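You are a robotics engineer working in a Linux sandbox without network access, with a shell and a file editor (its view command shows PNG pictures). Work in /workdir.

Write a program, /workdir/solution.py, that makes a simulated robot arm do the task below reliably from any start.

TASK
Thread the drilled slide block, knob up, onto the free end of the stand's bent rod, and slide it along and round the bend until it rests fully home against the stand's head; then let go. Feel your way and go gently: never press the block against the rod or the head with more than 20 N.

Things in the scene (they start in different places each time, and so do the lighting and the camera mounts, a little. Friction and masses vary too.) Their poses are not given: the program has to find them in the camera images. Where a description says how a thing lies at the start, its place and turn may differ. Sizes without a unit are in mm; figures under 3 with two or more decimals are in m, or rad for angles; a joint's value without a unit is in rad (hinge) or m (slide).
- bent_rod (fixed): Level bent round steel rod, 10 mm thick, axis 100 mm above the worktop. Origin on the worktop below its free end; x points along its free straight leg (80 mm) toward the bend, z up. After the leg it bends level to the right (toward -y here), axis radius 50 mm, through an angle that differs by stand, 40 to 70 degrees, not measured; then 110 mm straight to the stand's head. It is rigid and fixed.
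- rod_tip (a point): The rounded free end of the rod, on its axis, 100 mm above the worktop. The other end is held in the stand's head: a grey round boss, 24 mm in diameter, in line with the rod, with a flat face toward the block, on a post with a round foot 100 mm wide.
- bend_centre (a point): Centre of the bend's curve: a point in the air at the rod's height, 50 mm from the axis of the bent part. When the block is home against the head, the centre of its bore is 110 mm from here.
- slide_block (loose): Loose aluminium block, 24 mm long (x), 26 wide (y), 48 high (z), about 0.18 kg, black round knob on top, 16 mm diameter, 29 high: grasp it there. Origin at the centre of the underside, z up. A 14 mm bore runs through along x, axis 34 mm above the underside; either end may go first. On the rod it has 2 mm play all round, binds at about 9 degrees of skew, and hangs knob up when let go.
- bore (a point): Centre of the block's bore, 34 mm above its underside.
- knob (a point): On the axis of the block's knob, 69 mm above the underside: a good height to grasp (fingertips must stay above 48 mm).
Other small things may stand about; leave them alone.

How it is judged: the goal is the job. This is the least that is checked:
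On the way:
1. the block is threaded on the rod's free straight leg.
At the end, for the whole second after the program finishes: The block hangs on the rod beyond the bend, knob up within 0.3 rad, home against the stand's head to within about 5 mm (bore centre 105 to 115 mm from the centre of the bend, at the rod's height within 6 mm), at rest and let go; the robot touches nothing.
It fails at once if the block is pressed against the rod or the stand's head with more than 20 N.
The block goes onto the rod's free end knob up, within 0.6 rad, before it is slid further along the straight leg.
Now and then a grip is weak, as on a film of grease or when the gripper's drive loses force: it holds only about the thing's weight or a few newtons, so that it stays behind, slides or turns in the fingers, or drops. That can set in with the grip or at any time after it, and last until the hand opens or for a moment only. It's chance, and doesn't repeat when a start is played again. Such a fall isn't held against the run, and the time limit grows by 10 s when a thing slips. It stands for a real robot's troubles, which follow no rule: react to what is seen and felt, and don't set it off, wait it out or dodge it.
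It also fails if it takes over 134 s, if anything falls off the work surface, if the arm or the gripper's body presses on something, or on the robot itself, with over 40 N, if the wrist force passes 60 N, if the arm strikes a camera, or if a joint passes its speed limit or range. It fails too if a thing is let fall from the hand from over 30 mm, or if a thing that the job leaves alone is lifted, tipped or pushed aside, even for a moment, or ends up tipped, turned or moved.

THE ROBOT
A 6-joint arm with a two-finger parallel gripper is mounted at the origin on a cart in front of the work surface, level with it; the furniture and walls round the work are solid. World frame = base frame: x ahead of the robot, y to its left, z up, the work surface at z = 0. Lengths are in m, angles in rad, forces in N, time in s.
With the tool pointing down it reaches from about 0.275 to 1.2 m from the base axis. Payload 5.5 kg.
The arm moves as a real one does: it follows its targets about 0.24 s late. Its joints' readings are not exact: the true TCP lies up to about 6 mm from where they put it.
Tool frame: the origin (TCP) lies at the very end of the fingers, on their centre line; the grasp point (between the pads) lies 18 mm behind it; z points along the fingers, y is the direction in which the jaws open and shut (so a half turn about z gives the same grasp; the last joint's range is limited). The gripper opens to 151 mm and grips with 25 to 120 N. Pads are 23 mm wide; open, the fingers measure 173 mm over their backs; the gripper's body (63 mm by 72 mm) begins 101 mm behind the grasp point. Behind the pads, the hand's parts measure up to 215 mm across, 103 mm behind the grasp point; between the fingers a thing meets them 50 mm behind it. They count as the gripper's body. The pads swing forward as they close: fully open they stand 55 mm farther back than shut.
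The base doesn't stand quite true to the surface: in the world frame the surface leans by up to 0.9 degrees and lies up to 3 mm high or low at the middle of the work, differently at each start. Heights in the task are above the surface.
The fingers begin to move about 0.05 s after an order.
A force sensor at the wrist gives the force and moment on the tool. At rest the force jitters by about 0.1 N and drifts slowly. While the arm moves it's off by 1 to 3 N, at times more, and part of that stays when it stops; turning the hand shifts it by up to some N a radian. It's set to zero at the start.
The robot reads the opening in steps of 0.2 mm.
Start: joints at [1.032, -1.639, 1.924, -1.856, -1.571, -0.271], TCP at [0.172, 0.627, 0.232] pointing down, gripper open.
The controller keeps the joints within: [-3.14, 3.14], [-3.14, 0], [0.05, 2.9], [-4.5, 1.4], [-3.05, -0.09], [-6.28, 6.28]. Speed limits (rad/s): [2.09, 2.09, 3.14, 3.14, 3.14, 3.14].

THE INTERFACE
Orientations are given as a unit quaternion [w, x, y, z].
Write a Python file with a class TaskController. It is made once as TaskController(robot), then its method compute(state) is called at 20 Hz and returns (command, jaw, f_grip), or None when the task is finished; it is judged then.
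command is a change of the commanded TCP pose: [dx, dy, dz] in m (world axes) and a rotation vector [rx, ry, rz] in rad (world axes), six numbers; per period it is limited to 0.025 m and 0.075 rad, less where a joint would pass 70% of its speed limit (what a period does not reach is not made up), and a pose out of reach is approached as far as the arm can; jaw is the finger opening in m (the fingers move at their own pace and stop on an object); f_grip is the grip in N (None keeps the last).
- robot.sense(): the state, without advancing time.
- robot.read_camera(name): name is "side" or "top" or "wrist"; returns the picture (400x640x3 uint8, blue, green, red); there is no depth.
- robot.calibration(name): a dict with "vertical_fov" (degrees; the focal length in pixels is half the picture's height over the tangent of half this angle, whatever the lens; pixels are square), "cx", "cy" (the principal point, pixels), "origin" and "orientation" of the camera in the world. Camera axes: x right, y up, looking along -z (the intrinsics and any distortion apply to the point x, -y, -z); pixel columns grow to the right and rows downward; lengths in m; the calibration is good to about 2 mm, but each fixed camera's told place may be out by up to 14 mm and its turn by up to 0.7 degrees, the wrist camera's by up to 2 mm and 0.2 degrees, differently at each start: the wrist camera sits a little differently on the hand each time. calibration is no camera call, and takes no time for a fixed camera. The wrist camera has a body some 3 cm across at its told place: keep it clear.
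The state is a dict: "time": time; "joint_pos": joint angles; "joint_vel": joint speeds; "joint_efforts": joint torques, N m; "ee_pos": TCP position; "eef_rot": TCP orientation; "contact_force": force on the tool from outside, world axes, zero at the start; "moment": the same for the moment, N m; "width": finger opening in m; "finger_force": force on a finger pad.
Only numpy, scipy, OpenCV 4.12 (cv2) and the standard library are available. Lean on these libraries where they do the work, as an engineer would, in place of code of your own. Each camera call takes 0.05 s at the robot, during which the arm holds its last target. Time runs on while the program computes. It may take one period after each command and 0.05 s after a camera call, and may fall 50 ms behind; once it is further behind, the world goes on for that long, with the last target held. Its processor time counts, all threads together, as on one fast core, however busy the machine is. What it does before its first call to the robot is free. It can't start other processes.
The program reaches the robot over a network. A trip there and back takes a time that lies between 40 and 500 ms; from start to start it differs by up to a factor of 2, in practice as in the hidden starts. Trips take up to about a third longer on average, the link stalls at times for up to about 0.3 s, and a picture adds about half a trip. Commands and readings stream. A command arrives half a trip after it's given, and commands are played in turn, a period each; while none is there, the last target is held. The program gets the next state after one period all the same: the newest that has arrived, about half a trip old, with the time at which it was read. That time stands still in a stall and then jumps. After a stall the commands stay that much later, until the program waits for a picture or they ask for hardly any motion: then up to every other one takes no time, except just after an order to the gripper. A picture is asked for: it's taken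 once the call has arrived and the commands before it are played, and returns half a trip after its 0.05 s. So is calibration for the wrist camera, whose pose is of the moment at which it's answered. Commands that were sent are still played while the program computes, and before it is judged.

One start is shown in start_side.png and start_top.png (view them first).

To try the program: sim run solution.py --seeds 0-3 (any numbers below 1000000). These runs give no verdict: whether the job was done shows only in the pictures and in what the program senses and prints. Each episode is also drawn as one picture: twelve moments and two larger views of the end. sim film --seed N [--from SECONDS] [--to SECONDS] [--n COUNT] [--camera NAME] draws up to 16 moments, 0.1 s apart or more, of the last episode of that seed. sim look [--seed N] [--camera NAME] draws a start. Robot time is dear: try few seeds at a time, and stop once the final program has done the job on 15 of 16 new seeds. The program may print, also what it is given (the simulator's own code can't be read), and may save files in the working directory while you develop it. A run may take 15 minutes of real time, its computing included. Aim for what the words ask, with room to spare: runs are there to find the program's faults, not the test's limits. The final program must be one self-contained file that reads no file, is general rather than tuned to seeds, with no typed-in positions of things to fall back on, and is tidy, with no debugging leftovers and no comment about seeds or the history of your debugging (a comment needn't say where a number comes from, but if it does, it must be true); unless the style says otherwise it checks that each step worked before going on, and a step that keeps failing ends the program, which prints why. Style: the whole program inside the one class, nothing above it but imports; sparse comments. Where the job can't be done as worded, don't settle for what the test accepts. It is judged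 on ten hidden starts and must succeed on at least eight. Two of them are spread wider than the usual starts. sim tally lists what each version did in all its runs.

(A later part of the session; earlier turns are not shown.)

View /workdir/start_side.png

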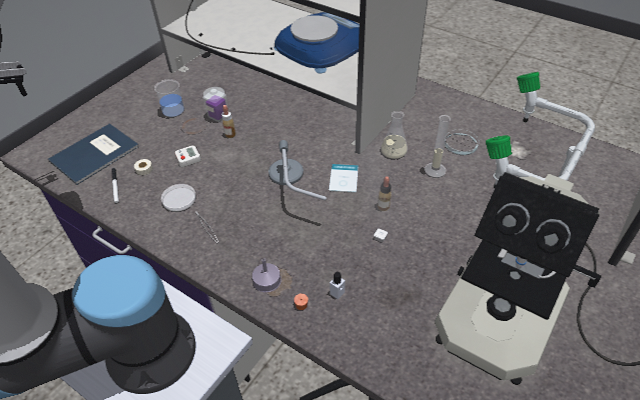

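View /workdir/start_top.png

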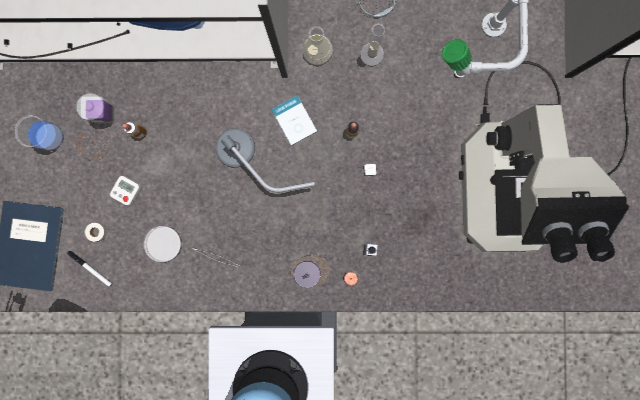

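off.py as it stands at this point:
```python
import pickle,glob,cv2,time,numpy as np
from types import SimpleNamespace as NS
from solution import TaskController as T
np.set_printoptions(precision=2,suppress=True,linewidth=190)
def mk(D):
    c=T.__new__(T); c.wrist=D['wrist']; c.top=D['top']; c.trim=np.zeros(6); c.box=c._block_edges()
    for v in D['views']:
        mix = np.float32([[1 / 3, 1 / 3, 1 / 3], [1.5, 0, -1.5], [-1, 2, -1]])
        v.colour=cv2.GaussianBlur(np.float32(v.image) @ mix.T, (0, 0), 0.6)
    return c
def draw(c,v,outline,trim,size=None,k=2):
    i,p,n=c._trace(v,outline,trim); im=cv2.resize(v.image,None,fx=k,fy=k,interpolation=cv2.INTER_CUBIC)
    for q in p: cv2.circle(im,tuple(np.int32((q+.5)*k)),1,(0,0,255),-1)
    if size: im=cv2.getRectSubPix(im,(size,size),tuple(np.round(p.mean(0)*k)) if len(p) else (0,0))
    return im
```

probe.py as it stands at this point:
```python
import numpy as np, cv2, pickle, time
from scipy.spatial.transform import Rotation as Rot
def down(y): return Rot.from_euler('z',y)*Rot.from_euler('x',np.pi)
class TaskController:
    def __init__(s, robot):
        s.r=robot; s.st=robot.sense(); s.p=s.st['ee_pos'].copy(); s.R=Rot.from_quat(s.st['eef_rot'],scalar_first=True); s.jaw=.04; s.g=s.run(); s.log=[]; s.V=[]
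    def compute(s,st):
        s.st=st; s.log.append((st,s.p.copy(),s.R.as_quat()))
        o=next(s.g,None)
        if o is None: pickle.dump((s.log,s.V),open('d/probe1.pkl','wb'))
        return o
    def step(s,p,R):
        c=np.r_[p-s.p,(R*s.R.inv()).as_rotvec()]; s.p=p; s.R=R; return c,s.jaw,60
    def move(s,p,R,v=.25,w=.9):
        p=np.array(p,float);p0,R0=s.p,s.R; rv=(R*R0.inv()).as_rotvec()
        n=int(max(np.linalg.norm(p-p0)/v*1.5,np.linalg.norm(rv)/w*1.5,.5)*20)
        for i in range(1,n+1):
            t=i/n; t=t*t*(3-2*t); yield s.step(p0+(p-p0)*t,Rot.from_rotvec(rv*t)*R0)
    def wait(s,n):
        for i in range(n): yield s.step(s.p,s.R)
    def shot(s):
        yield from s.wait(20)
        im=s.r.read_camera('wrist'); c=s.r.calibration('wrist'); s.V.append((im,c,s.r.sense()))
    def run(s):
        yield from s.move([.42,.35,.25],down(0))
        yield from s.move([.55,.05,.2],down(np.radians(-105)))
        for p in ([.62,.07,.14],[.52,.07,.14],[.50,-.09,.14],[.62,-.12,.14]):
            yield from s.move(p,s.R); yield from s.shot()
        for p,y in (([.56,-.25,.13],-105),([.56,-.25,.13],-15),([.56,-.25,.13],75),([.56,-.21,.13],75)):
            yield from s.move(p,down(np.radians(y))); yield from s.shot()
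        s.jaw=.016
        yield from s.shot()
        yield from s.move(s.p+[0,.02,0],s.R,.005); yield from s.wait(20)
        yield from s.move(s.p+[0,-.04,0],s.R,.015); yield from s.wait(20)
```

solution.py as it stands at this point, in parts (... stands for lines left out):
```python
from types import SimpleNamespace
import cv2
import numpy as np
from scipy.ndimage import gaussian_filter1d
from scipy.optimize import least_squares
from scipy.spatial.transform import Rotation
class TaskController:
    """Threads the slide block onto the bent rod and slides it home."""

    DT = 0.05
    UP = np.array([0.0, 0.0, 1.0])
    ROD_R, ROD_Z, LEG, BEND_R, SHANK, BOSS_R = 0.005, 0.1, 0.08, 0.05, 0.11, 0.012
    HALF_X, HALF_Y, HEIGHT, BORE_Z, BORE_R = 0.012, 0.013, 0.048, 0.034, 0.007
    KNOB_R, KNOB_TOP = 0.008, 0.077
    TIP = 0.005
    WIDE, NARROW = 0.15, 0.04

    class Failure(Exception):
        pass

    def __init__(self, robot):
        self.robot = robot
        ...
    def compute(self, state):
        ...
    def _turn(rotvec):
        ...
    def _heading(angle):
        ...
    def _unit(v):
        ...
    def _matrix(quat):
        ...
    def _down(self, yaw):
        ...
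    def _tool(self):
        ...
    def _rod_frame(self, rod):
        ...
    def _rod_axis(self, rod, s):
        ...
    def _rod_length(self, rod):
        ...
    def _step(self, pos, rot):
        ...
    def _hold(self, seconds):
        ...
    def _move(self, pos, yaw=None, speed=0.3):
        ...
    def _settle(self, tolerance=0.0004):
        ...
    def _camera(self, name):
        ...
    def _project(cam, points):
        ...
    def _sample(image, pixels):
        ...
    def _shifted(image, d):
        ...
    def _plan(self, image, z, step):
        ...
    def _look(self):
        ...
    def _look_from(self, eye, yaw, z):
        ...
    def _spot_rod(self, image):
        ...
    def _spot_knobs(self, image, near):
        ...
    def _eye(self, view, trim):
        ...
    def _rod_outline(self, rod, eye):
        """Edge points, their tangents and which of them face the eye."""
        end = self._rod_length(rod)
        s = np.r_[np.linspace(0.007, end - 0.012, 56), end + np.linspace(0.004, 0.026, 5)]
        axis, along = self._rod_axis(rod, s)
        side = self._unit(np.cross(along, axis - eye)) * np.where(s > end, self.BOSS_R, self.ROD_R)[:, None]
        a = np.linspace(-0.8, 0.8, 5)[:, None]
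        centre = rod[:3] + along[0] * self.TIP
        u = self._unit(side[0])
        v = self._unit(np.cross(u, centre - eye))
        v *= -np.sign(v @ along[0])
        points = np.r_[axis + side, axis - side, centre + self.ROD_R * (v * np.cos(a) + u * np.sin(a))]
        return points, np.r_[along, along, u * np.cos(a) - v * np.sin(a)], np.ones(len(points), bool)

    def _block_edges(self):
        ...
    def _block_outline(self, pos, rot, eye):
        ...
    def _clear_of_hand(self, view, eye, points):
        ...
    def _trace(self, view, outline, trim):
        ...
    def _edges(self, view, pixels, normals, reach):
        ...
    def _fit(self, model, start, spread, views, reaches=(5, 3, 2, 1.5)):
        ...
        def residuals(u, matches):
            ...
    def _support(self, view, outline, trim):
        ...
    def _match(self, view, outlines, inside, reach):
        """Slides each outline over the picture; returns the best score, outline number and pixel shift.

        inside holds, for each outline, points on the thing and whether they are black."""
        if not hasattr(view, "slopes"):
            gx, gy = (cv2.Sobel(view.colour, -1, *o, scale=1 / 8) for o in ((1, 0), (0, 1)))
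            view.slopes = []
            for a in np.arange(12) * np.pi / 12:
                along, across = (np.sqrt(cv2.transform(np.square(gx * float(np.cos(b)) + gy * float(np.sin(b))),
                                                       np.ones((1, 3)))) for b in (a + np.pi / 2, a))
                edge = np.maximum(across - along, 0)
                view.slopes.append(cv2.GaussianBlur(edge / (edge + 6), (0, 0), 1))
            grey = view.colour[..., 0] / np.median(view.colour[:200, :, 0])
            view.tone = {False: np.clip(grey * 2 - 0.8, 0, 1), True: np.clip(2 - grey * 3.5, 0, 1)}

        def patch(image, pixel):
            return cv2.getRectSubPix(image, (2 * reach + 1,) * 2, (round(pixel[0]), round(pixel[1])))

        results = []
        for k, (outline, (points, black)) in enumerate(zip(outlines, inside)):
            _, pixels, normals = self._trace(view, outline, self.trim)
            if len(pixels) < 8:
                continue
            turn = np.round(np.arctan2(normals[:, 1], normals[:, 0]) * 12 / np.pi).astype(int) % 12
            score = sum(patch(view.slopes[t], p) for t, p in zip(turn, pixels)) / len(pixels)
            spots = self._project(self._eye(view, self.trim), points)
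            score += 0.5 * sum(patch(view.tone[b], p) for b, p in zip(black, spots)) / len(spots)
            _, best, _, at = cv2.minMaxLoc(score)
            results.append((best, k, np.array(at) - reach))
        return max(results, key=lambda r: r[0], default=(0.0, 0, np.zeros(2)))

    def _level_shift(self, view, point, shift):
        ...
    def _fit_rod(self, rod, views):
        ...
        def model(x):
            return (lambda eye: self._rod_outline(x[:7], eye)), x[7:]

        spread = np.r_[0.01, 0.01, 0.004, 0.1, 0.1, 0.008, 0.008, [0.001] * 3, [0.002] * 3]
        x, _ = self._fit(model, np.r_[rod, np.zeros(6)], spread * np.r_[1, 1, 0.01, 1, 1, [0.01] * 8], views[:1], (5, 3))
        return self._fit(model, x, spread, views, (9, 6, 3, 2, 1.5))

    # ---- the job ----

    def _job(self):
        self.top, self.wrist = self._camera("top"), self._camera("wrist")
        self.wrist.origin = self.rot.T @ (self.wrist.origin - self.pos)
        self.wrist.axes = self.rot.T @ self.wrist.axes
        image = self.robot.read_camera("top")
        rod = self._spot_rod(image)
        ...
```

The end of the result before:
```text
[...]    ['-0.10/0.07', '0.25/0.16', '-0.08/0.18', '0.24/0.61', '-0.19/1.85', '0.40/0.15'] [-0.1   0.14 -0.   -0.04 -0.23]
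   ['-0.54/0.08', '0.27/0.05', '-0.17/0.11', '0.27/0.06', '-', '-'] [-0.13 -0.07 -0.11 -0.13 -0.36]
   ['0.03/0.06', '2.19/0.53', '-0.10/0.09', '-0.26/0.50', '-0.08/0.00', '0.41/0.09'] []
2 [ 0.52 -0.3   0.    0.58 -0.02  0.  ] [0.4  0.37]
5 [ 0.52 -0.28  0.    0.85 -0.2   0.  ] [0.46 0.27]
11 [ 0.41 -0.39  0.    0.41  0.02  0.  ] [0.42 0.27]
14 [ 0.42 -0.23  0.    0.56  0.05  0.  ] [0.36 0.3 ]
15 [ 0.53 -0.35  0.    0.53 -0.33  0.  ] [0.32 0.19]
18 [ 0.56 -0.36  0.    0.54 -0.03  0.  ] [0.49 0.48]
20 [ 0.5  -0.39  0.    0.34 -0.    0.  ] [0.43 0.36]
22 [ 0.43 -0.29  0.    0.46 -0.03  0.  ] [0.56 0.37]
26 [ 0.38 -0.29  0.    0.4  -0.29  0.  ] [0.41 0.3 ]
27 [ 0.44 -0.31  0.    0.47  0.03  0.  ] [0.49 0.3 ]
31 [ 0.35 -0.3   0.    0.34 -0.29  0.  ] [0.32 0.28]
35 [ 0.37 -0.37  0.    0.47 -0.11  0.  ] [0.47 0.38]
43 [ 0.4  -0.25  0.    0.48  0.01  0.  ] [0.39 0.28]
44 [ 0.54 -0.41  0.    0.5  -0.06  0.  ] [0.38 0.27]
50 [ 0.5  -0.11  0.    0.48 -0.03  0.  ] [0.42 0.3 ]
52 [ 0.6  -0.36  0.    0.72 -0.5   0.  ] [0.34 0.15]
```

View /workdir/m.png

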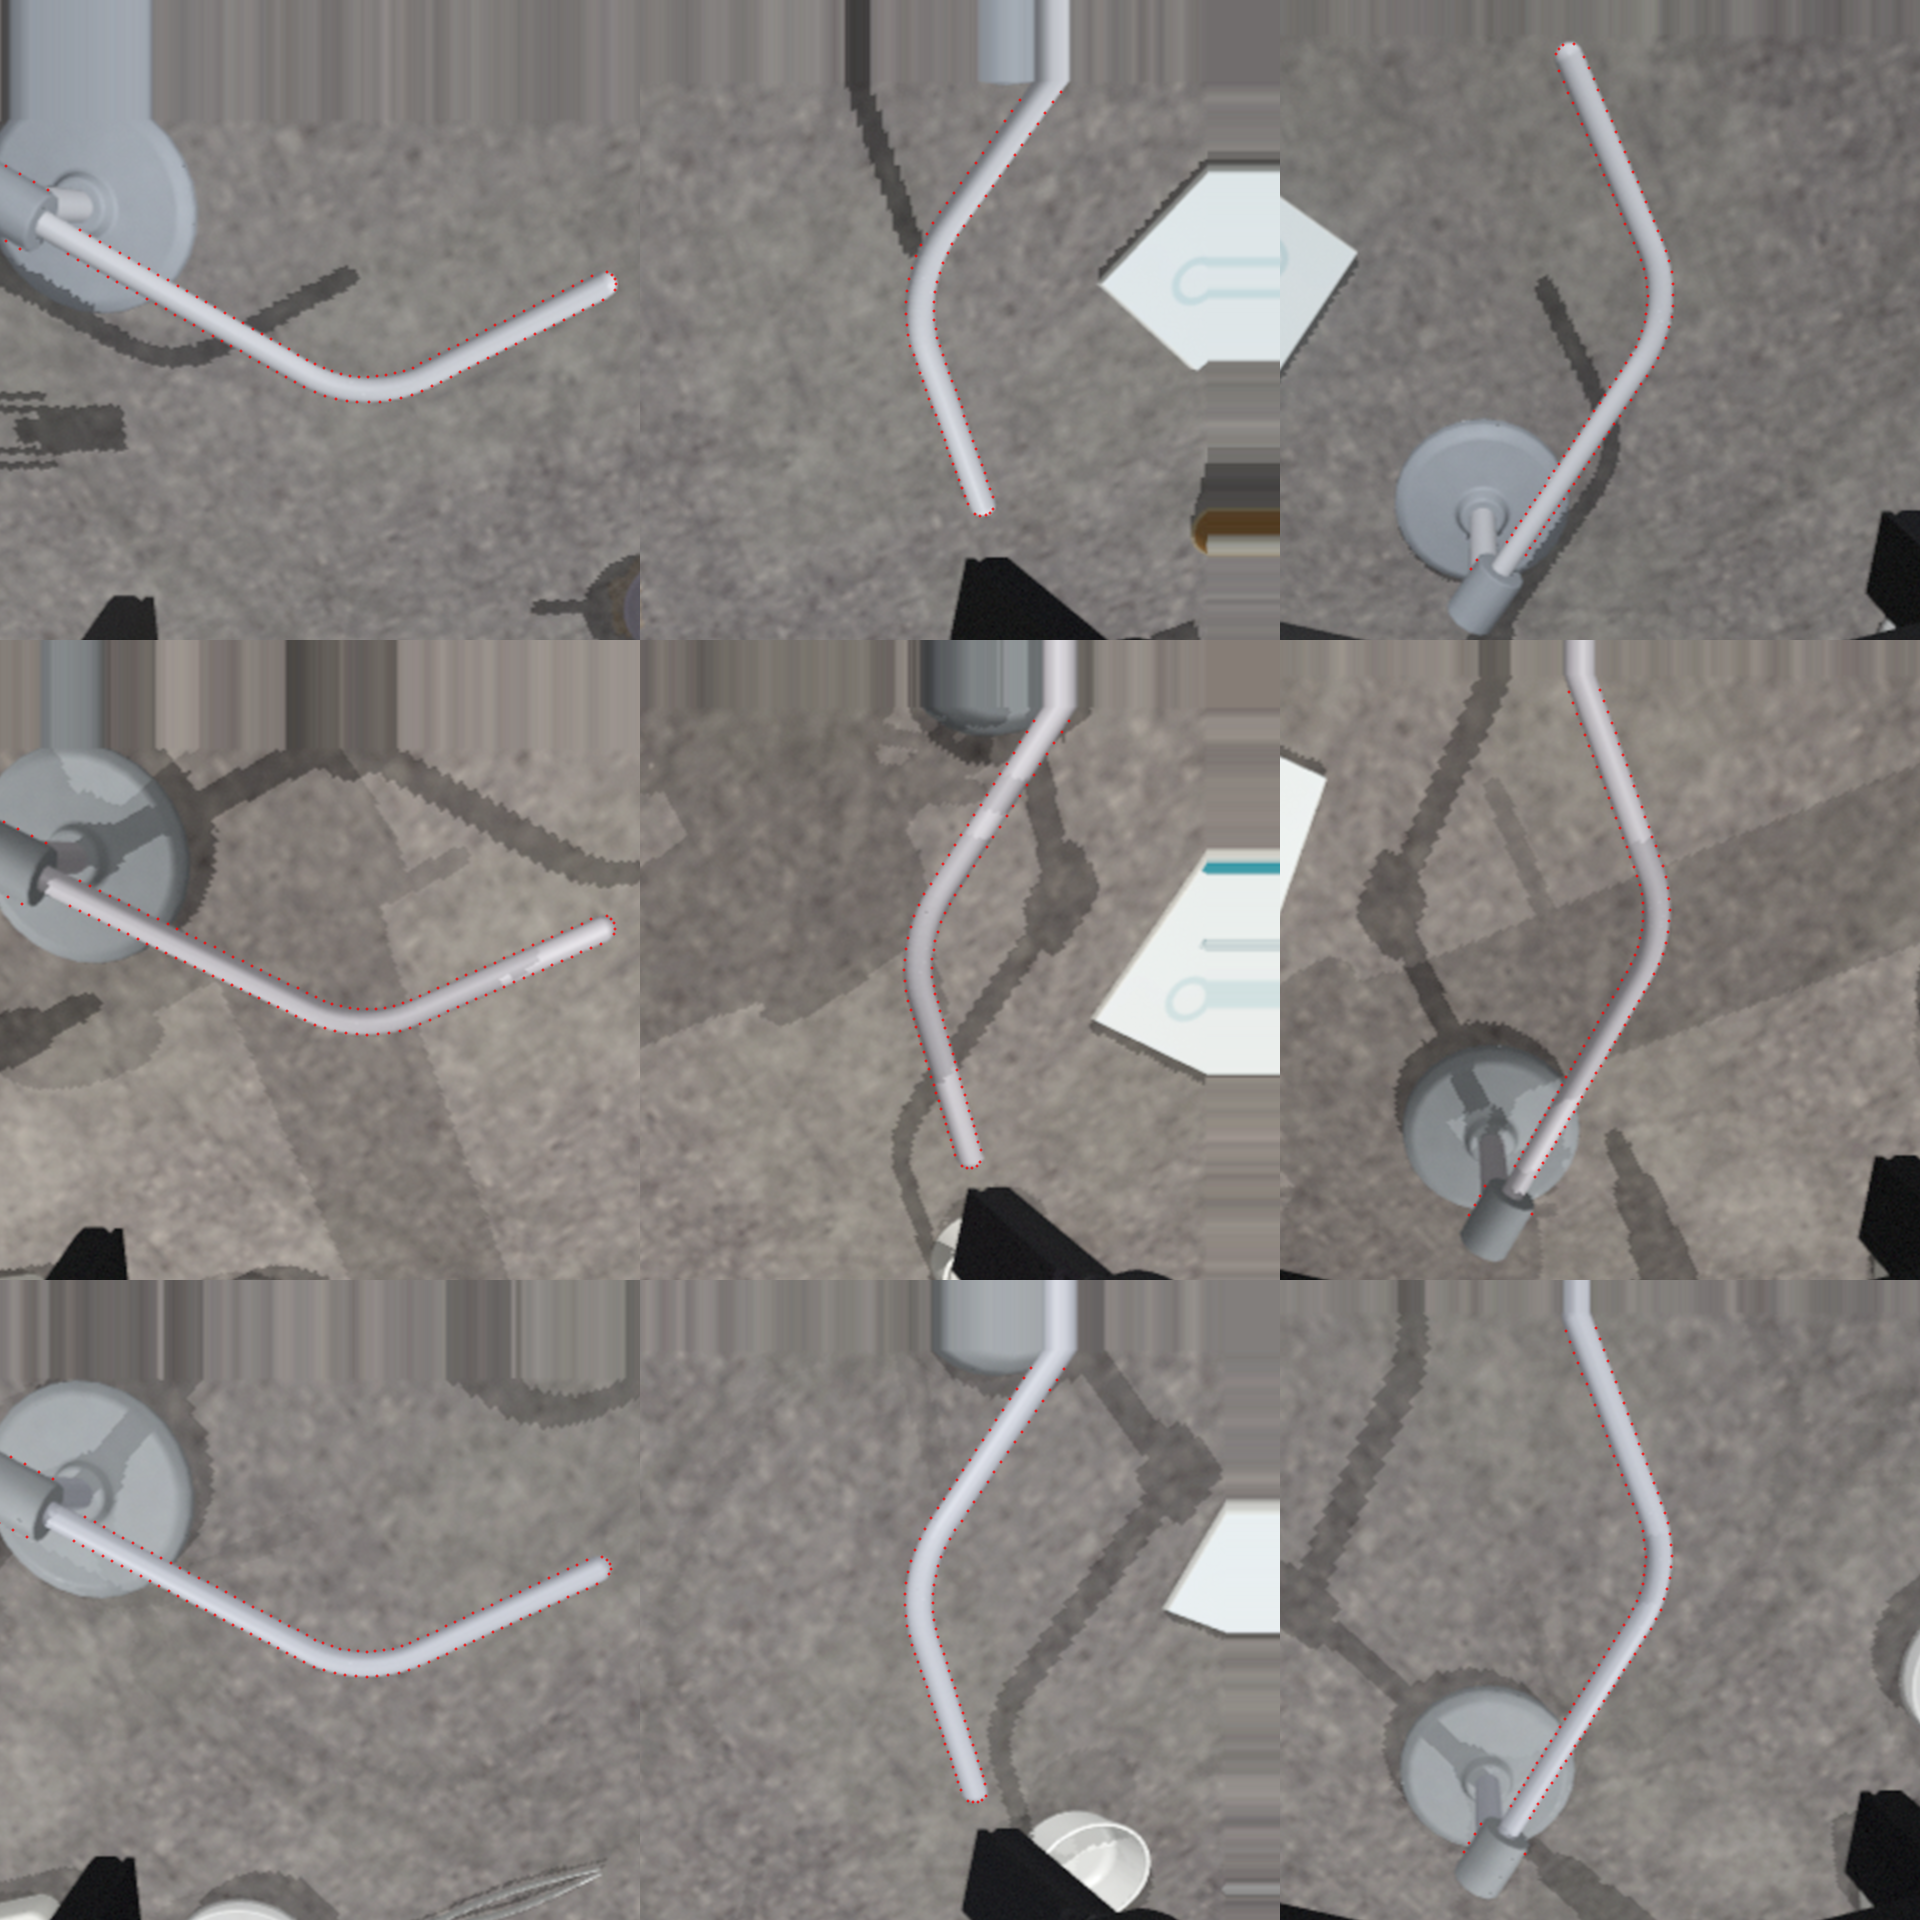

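```bash
cd /workdir; python3 - <<'E'
s=open('solution.py').read()
s=s.replace('''    # ---- the job ----
''','''    def _block_inside(self, pos, rot):
        top = [[x, y, self.HEIGHT] for x in (-0.009, 0.009) for y in (-0.01, 0.01)]
        knob = [[0, 0, z] for z in np.linspace(0.052, 0.076, 4)]
        return pos + np.array(top + knob) @ rot.T, [False] * 4 + [True] * 4

    def _match_block(self, view, poses, reach):
        """The best of some block poses, moved level to where it shows in the view."""
        score, k, shift = self._match(view, [lambda eye, p=p: self._block_outline(*p, eye) for p in poses],
                                      [self._block_inside(*p) for p in poses], reach)
        pos, rot = poses[k]
        return score, (pos + self._level_shift(view, pos + self.HEIGHT * rot[:, 2], shift), rot)

    def _fit_block(self, pose, views, spread=(0.003, 0.003, 0.003, 0.005, 0.005, 0.1), reaches=(4, 3, 2, 1.5)):
        """Refines a block pose; spread is how far it may move and turn about its knob, in its own axes."""
        knob = self.GRASP_Z * self.UP

        def placed(x):
            rot = pose[1] @ self._turn(x[3:])
            return pose[0] + pose[1] @ (knob + x[:3]) - rot @ knob, rot

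        def model(x):
            moved = placed(x)
            return (lambda eye: self._block_outline(*moved, eye)), self.trim

        x, support = self._fit(model, np.zeros(6), spread, views, reaches)
        return placed(x), support

    def _bore_evidence(self, pose, views):
        """How much more the faces across x show a round hole than those across y."""
        pos, rot = pose
        a = np.arange(24) * np.pi / 12
        marks = [[], []]
        for view in views:
            cam = self._eye(view, self.trim)
            for k, half in enumerate((self.HALF_X, self.HALF_Y)):
                normal = rot[:, k] * np.sign((cam.origin - pos) @ rot[:, k])
                centre = pos + self.BORE_Z * rot[:, 2] + half * normal
                if self._unit(cam.origin - centre) @ normal < 0.2:
                    continue
                ring = np.outer(np.cos(a), rot[:, 1 - k]) + np.outer(np.sin(a), rot[:, 2])
                rings = centre + np.array([0.0035, 0.0105])[:, None, None] * ring
                inner, outer = self._sample(view.colour, self._project(cam, rings))[..., 0]
                marks[k].append(np.median(np.abs(inner - outer)))
        return marks

    # ---- the job ----
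''').replace("    TIP = 0.005\n","    GRASP_Z = 0.069\n").replace("self.TIP","self.ROD_R")
open('solution.py','w').write(s)
E
cat > t2.py <<'E'
from off import *
from scipy.spatial.transform import Rotation as Rot
R=[]
def go(c,V,spot):
    t=time.process_time()
    poses=[(spot,c._turn([0,0,a])) for a in np.arange(12)*np.pi/12]
    sc,p=c._match_block(V[0],poses,45); print(sc,p[0]*1000,time.process_time()-t)
    for k in (0,1):
        q=(p[0],p[1]@c._turn([0,0,k*np.pi/2])); q,s=c._fit_block(q,V[:1],(.003,.003,.0001,.0001,.0001,.2),(3,2)); q,s=c._fit_block(q,V,reaches=(5,3,2,1.5))
        print(q[0]*1000,Rot.from_matrix(q[1]).as_euler('xyz',degrees=True),s,s.mean(),c._bore_evidence(q,V),time.process_time()-t)
        R.append(np.hstack([draw(c,v,lambda e:c._block_outline(*q,e),c.trim,480,6) for v in V]))
fs=sorted(glob.glob('d/sv_*'))
D=pickle.load(open(fs[1],'rb')); c=mk(D); V=D['views']; x,q=c._fit_rod(D['rod'],[V[1],V[0],V[2]]); c.trim=x[7:]
go(c,V[3:],D['spots'][0]+[0,0,x[2]-.1])
for f in (fs[0],fs[2]):
    D=pickle.load(open(f,'rb')); c=mk(D); print('false',c._match_block(D['views'][3],[(D['spots'][0],c._turn([0,0,a])) for a in np.arange(12)*np.pi/12],45)[0])
L,W=pickle.load(open('d/probe1.pkl','rb'))
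V=[NS(image=im,pos=st['ee_pos'],rot=c._matrix(st['eef_rot']),width=st['width']) for im,_,st in W[4:7]]
cal=W[4][1]; w=NS(origin=V[0].rot.T@(cal['origin']-V[0].pos),axes=V[0].rot.T@c._matrix(cal['orientation'])@np.diag([1,-1,-1.]),focal=200/np.tan(np.radians(cal['vertical_fov']/2)),centre=np.array([cal['cx'],cal['cy']]))
c=mk(dict(wrist=w,top=None,views=V)); go(c,V,np.array([.56,-.25,0]))
cv2.imwrite('m.png',np.vstack(R))
E
OMP_NUM_THREADS=1 python3 t2.py
```

View /workdir/m.png

```text
1.0294169187545776 [ 455.89 -349.34   -1.12] 0.09953791499999998
[ 455.16 -347.04    3.31] [ 0.04  0.06 61.09] [0.5  0.5  0.52] 0.5081495810462419 [[np.float32(18.834496), np.float32(28.952774)], [np.float32(1.4353333), np.float32(1.3700867)]] 0.20654398900000004
[ 454.8  -346.38    1.88] [ -0.22  -0.31 148.23] [0.48 0.41 0.34] 0.4094950022540386 [[np.float32(1.4234695), np.float32(1.4504547)], [np.float32(17.467926), np.float32(19.032051)]] 0.4253836
false 0.49928146600723267
false 0.5223381519317627
0.8296722769737244 [ 558.57 -259.36   -0.  ] 0.061234073000000055
[ 559.27 -259.04    0.53] [  0.08   0.05 104.97] [0.21 0.2  0.19] 0.19915423499859383 [[np.float32(12.131454), np.float32(9.740059)], [np.float32(3.786049)]] 0.18925030100000018
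[ 558.49 -259.28   -3.51] [   0.      0.13 -166.82] [0.22 0.23 0.14] 0.19705194401248802 [[np.float32(6.7886047)], [np.float32(10.338673), np.float32(12.355499)]] 0.364868121
```

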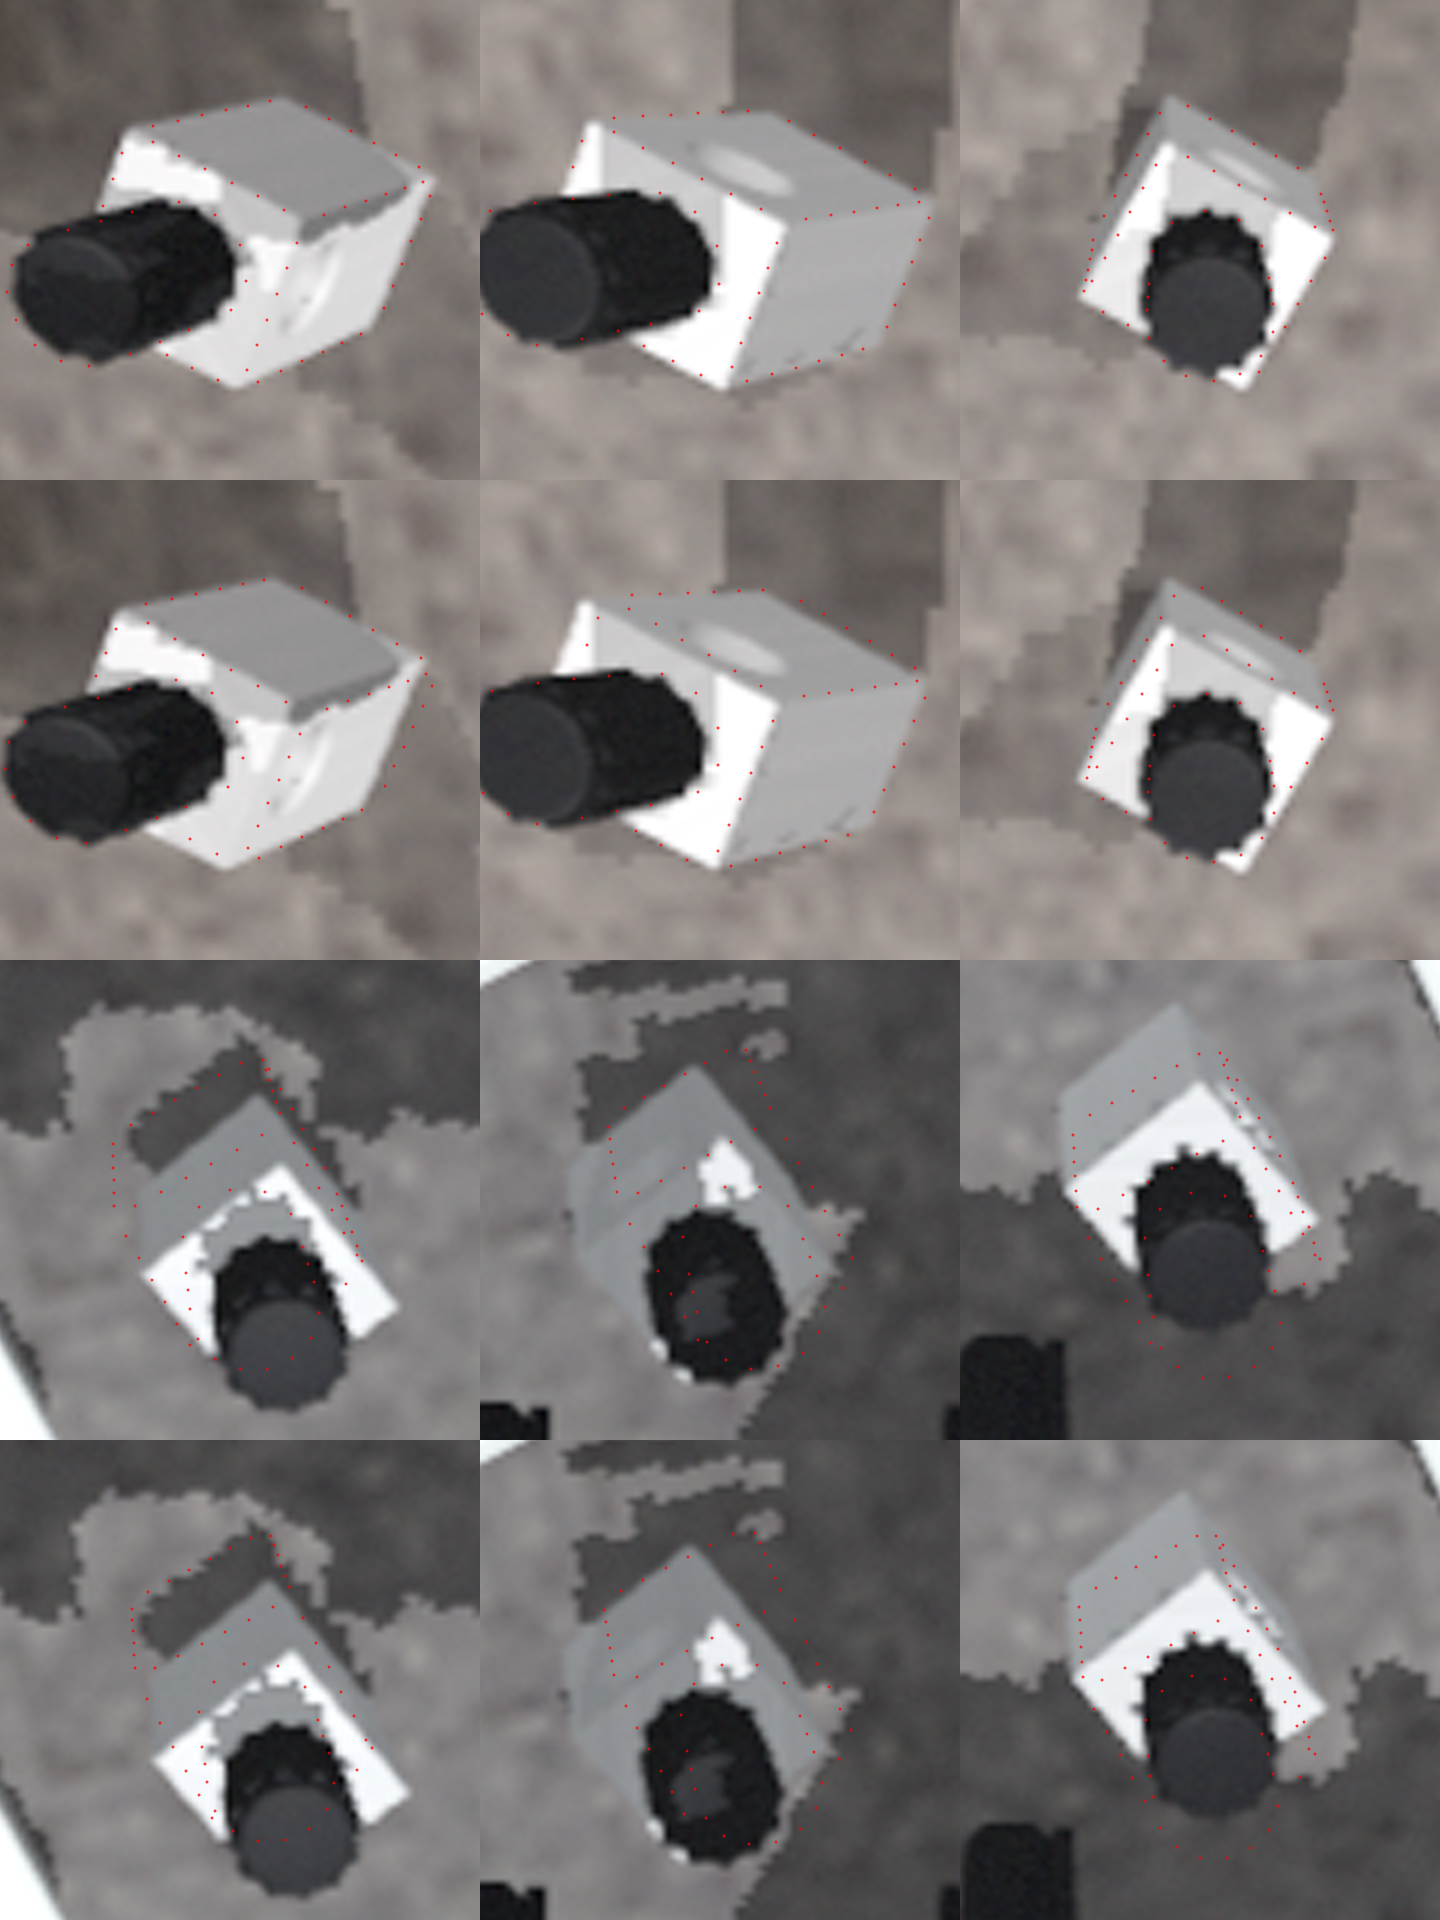

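```bash
cd /workdir; cat >> t2.py <<'E'
for v in V:
  print([(round(s,2),(p[0]*1000).round(0)[:2].tolist()) for s,p in (c._match_block(v,[(np.array([.56,-.25,0]),c._turn([0,0,a]))],45) for a in np.arange(0,18)*np.pi/36+np.pi/2)])
v=V[0]; cv2.imwrite('m.png',np.hstack([cv2.resize(np.uint8(255*a[125:215,300:390]),None,fx=5,fy=5) for a in (v.tone[True],v.tone[False],np.max(v.slopes,0))]))
E
OMP_NUM_THREADS=1 python3 t2.py | tail -3
```

View /workdir/m.png

```text
[(0.78, [558.0, -259.0]), (0.78, [558.0, -259.0]), (0.81, [558.0, -259.0]), (0.83, [559.0, -259.0]), (0.81, [557.0, -252.0]), (0.79, [557.0, -252.0]), (0.75, [557.0, -252.0]), (0.71, [556.0, -254.0]), (0.69, [556.0, -260.0]), (0.69, [595.0, -223.0]), (0.71, [594.0, -226.0]), (0.69, [593.0, -226.0]), (0.67, [593.0, -226.0]), (0.66, [590.0, -229.0]), (0.67, [587.0, -227.0]), (0.68, [558.0, -259.0]), (0.67, [558.0, -256.0]), (0.75, [556.0, -260.0])]
[(0.71, [557.0, -254.0]), (0.76, [558.0, -254.0]), (0.75, [558.0, -255.0]), (0.76, [557.0, -255.0]), (0.78, [557.0, -255.0]), (0.78, [557.0, -254.0]), (0.75, [557.0, -255.0]), (0.72, [557.0, -255.0]), (0.68, [552.0, -255.0]), (0.68, [551.0, -253.0]), (0.67, [552.0, -254.0]), (0.67, [554.0, -256.0]), (0.68, [554.0, -256.0]), (0.67, [553.0, -256.0]), (0.66, [564.0, -250.0]), (0.69, [536.0, -217.0]), (0.69, [537.0, -217.0]), (0.73, [565.0, -254.0])]
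[(0.76, [559.0, -251.0]), (0.77, [559.0, -248.0]), (0.82, [559.0, -253.0]), (0.85, [559.0, -253.0]), (0.85, [559.0, -253.0]), (0.85, [559.0, -252.0]), (0.8, [559.0, -253.0]), (0.76, [559.0, -253.0]), (0.71, [559.0, -253.0]), (0.68, [560.0, -248.0]), (0.68, [560.0, -248.0]), (0.67, [559.0, -245.0]), (0.65, [559.0, -245.0]), (0.64, [559.0, -245.0]), (0.62, [560.0, -252.0]), (0.65, [560.0, -252.0]), (0.66, [561.0, -246.0]), (0.71, [560.0, -246.0])]
```

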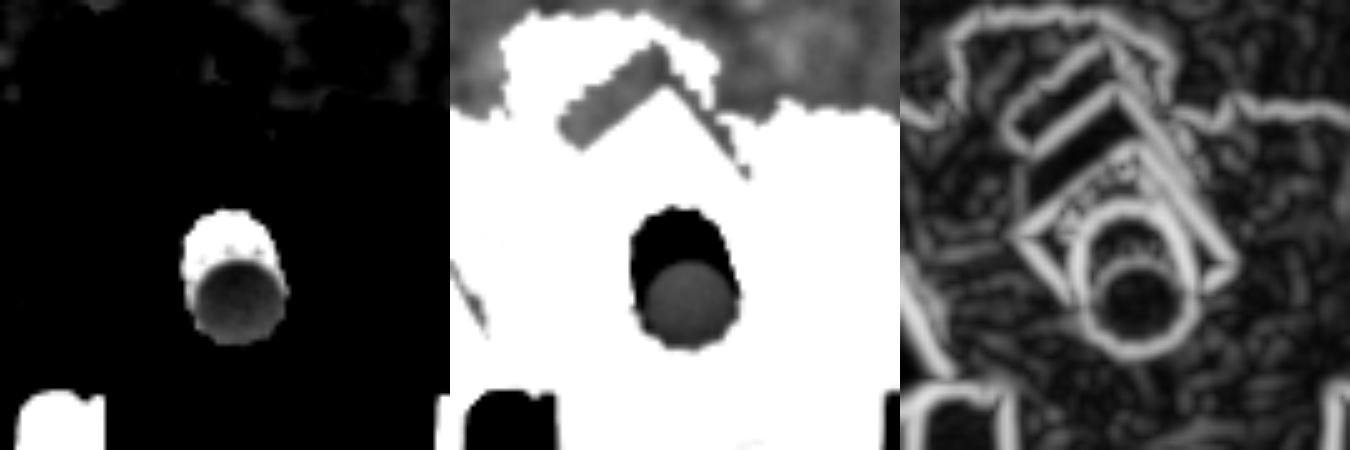

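```bash
cd /workdir; python3 - <<'E'
s=open('solution.py').read()
s=s.replace("np.median(view.colour[:200, :, 0])","np.percentile(view.colour[:200:4, ::4, 0], 75)")
s=s.replace("{False: np.clip(grey * 2 - 0.8, 0, 1), True: np.clip(2 - grey * 3.5, 0, 1)}","{False: np.clip(4 * grey - 2, 0, 1), True: np.clip(2.6 - 4.5 * grey, 0, 1)}")
s=s.replace('''        top = [[x, y, self.HEIGHT] for x in (-0.009, 0.009) for y in (-0.01, 0.01)]
        knob = [[0, 0, z] for z in np.linspace(0.052, 0.076, 4)]
        return pos + np.array(top + knob) @ rot.T, [False] * 4 + [True] * 4
''','''        box = [[x, y, z] for x in (-0.009, 0.009) for y in (-0.01, 0.01) for z in (0.004, 0.026, self.HEIGHT)]
        knob = [[x, y, z] for x in (-0.004, 0.004) for y in (-0.004, 0.004) for z in (0.049, 0.063, self.KNOB_TOP)]
        return pos + np.array(box + knob) @ rot.T, [False] * len(box) + [True] * len(knob)
''').replace("score += 0.5 * sum(patch(view.tone","score += sum(patch(view.tone")
open('solution.py','w').write(s)
E
sed -i '$d' t2.py; OMP_NUM_THREADS=1 python3 t2.py
```

View /workdir/m.png

```text
1.5096962451934814 [ 455.89 -349.34   -1.12] 0.09397244799999993
[ 455.16 -347.04    3.31] [ 0.04  0.06 61.09] [0.5  0.5  0.52] 0.5081495810462419 [[np.float32(18.834496), np.float32(28.952774)], [np.float32(1.4353333), np.float32(1.3700867)]] 0.20002254900000005
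[ 454.8  -346.38    1.88] [ -0.22  -0.31 148.23] [0.48 0.41 0.34] 0.4094950022540386 [[np.float32(1.4234695), np.float32(1.4504547)], [np.float32(17.467926), np.float32(19.032051)]] 0.40968597100000004
false 0.7387142777442932
false 0.7692878246307373
1.2610085010528564 [ 558.59 -252.3    -0.  ] 0.06785593300000015
[ 557.57 -252.96    0.7 ] [ -0.17  -0.06 109.16] [0.33 0.24 0.19] 0.25272381049375453 [[np.float32(0.77449036), np.float32(2.5770187)], [np.float32(4.5245132)]] 0.1935884430000001
[ 557.56 -252.99    1.81] [  -0.07    0.23 -157.26] [0.39 0.44 0.21] 0.3449882052088841 [[np.float32(8.063942)], [np.float32(0.7638931), np.float32(1.1139755)]] 0.40647275900000013
[(1.2, [557.0, -254.0]), (1.24, [558.0, -252.0]), (1.25, [558.0, -252.0]), (1.26, [559.0, -252.0]), (1.24, [557.0, -252.0]), (1.22, [557.0, -252.0]), (1.18, [557.0, -253.0]), (1.16, [557.0, -253.0]), (1.1, [593.0, -226.0]), (1.13, [595.0, -223.0]), (1.15, [594.0, -226.0]), (1.13, [593.0, -226.0]), (1.11, [593.0, -226.0]), (1.08, [593.0, -227.0]), (1.07, [591.0, -229.0]), (1.09, [594.0, -227.0]), (1.11, [593.0, -227.0]), (1.14, [557.0, -254.0])]
[(1.21, [558.0, -253.0]), (1.27, [558.0, -253.0]), (1.26, [558.0, -254.0]), (1.27, [558.0, -254.0]), (1.29, [558.0, -254.0]), (1.29, [557.0, -254.0]), (1.26, [557.0, -254.0]), (1.22, [557.0, -254.0]), (1.16, [558.0, -254.0]), (1.14, [557.0, -254.0]), (1.12, [557.0, -254.0]), (1.1, [557.0, -254.0]), (1.08, [557.0, -253.0]), (1.08, [557.0, -253.0]), (1.07, [534.0, -217.0]), (1.12, [558.0, -254.0]), (1.14, [558.0, -253.0]), (1.22, [559.0, -254.0])]
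[(1.31, [559.0, -253.0]), (1.33, [559.0, -252.0]), (1.33, [559.0, -252.0]), (1.34, [559.0, -253.0]), (1.34, [559.0, -253.0]), (1.35, [559.0, -252.0]), (1.3, [559.0, -253.0]), (1.26, [559.0, -253.0]), (1.21, [559.0, -253.0]), (1.18, [559.0, -253.0]), (1.17, [560.0, -252.0]), (1.13, [560.0, -252.0]), (1.11, [559.0, -253.0]), (1.1, [559.0, -253.0]), (1.12, [560.0, -252.0]), (1.14, [560.0, -252.0]), (1.15, [560.0, -252.0]), (1.21, [560.0, -252.0])]
```

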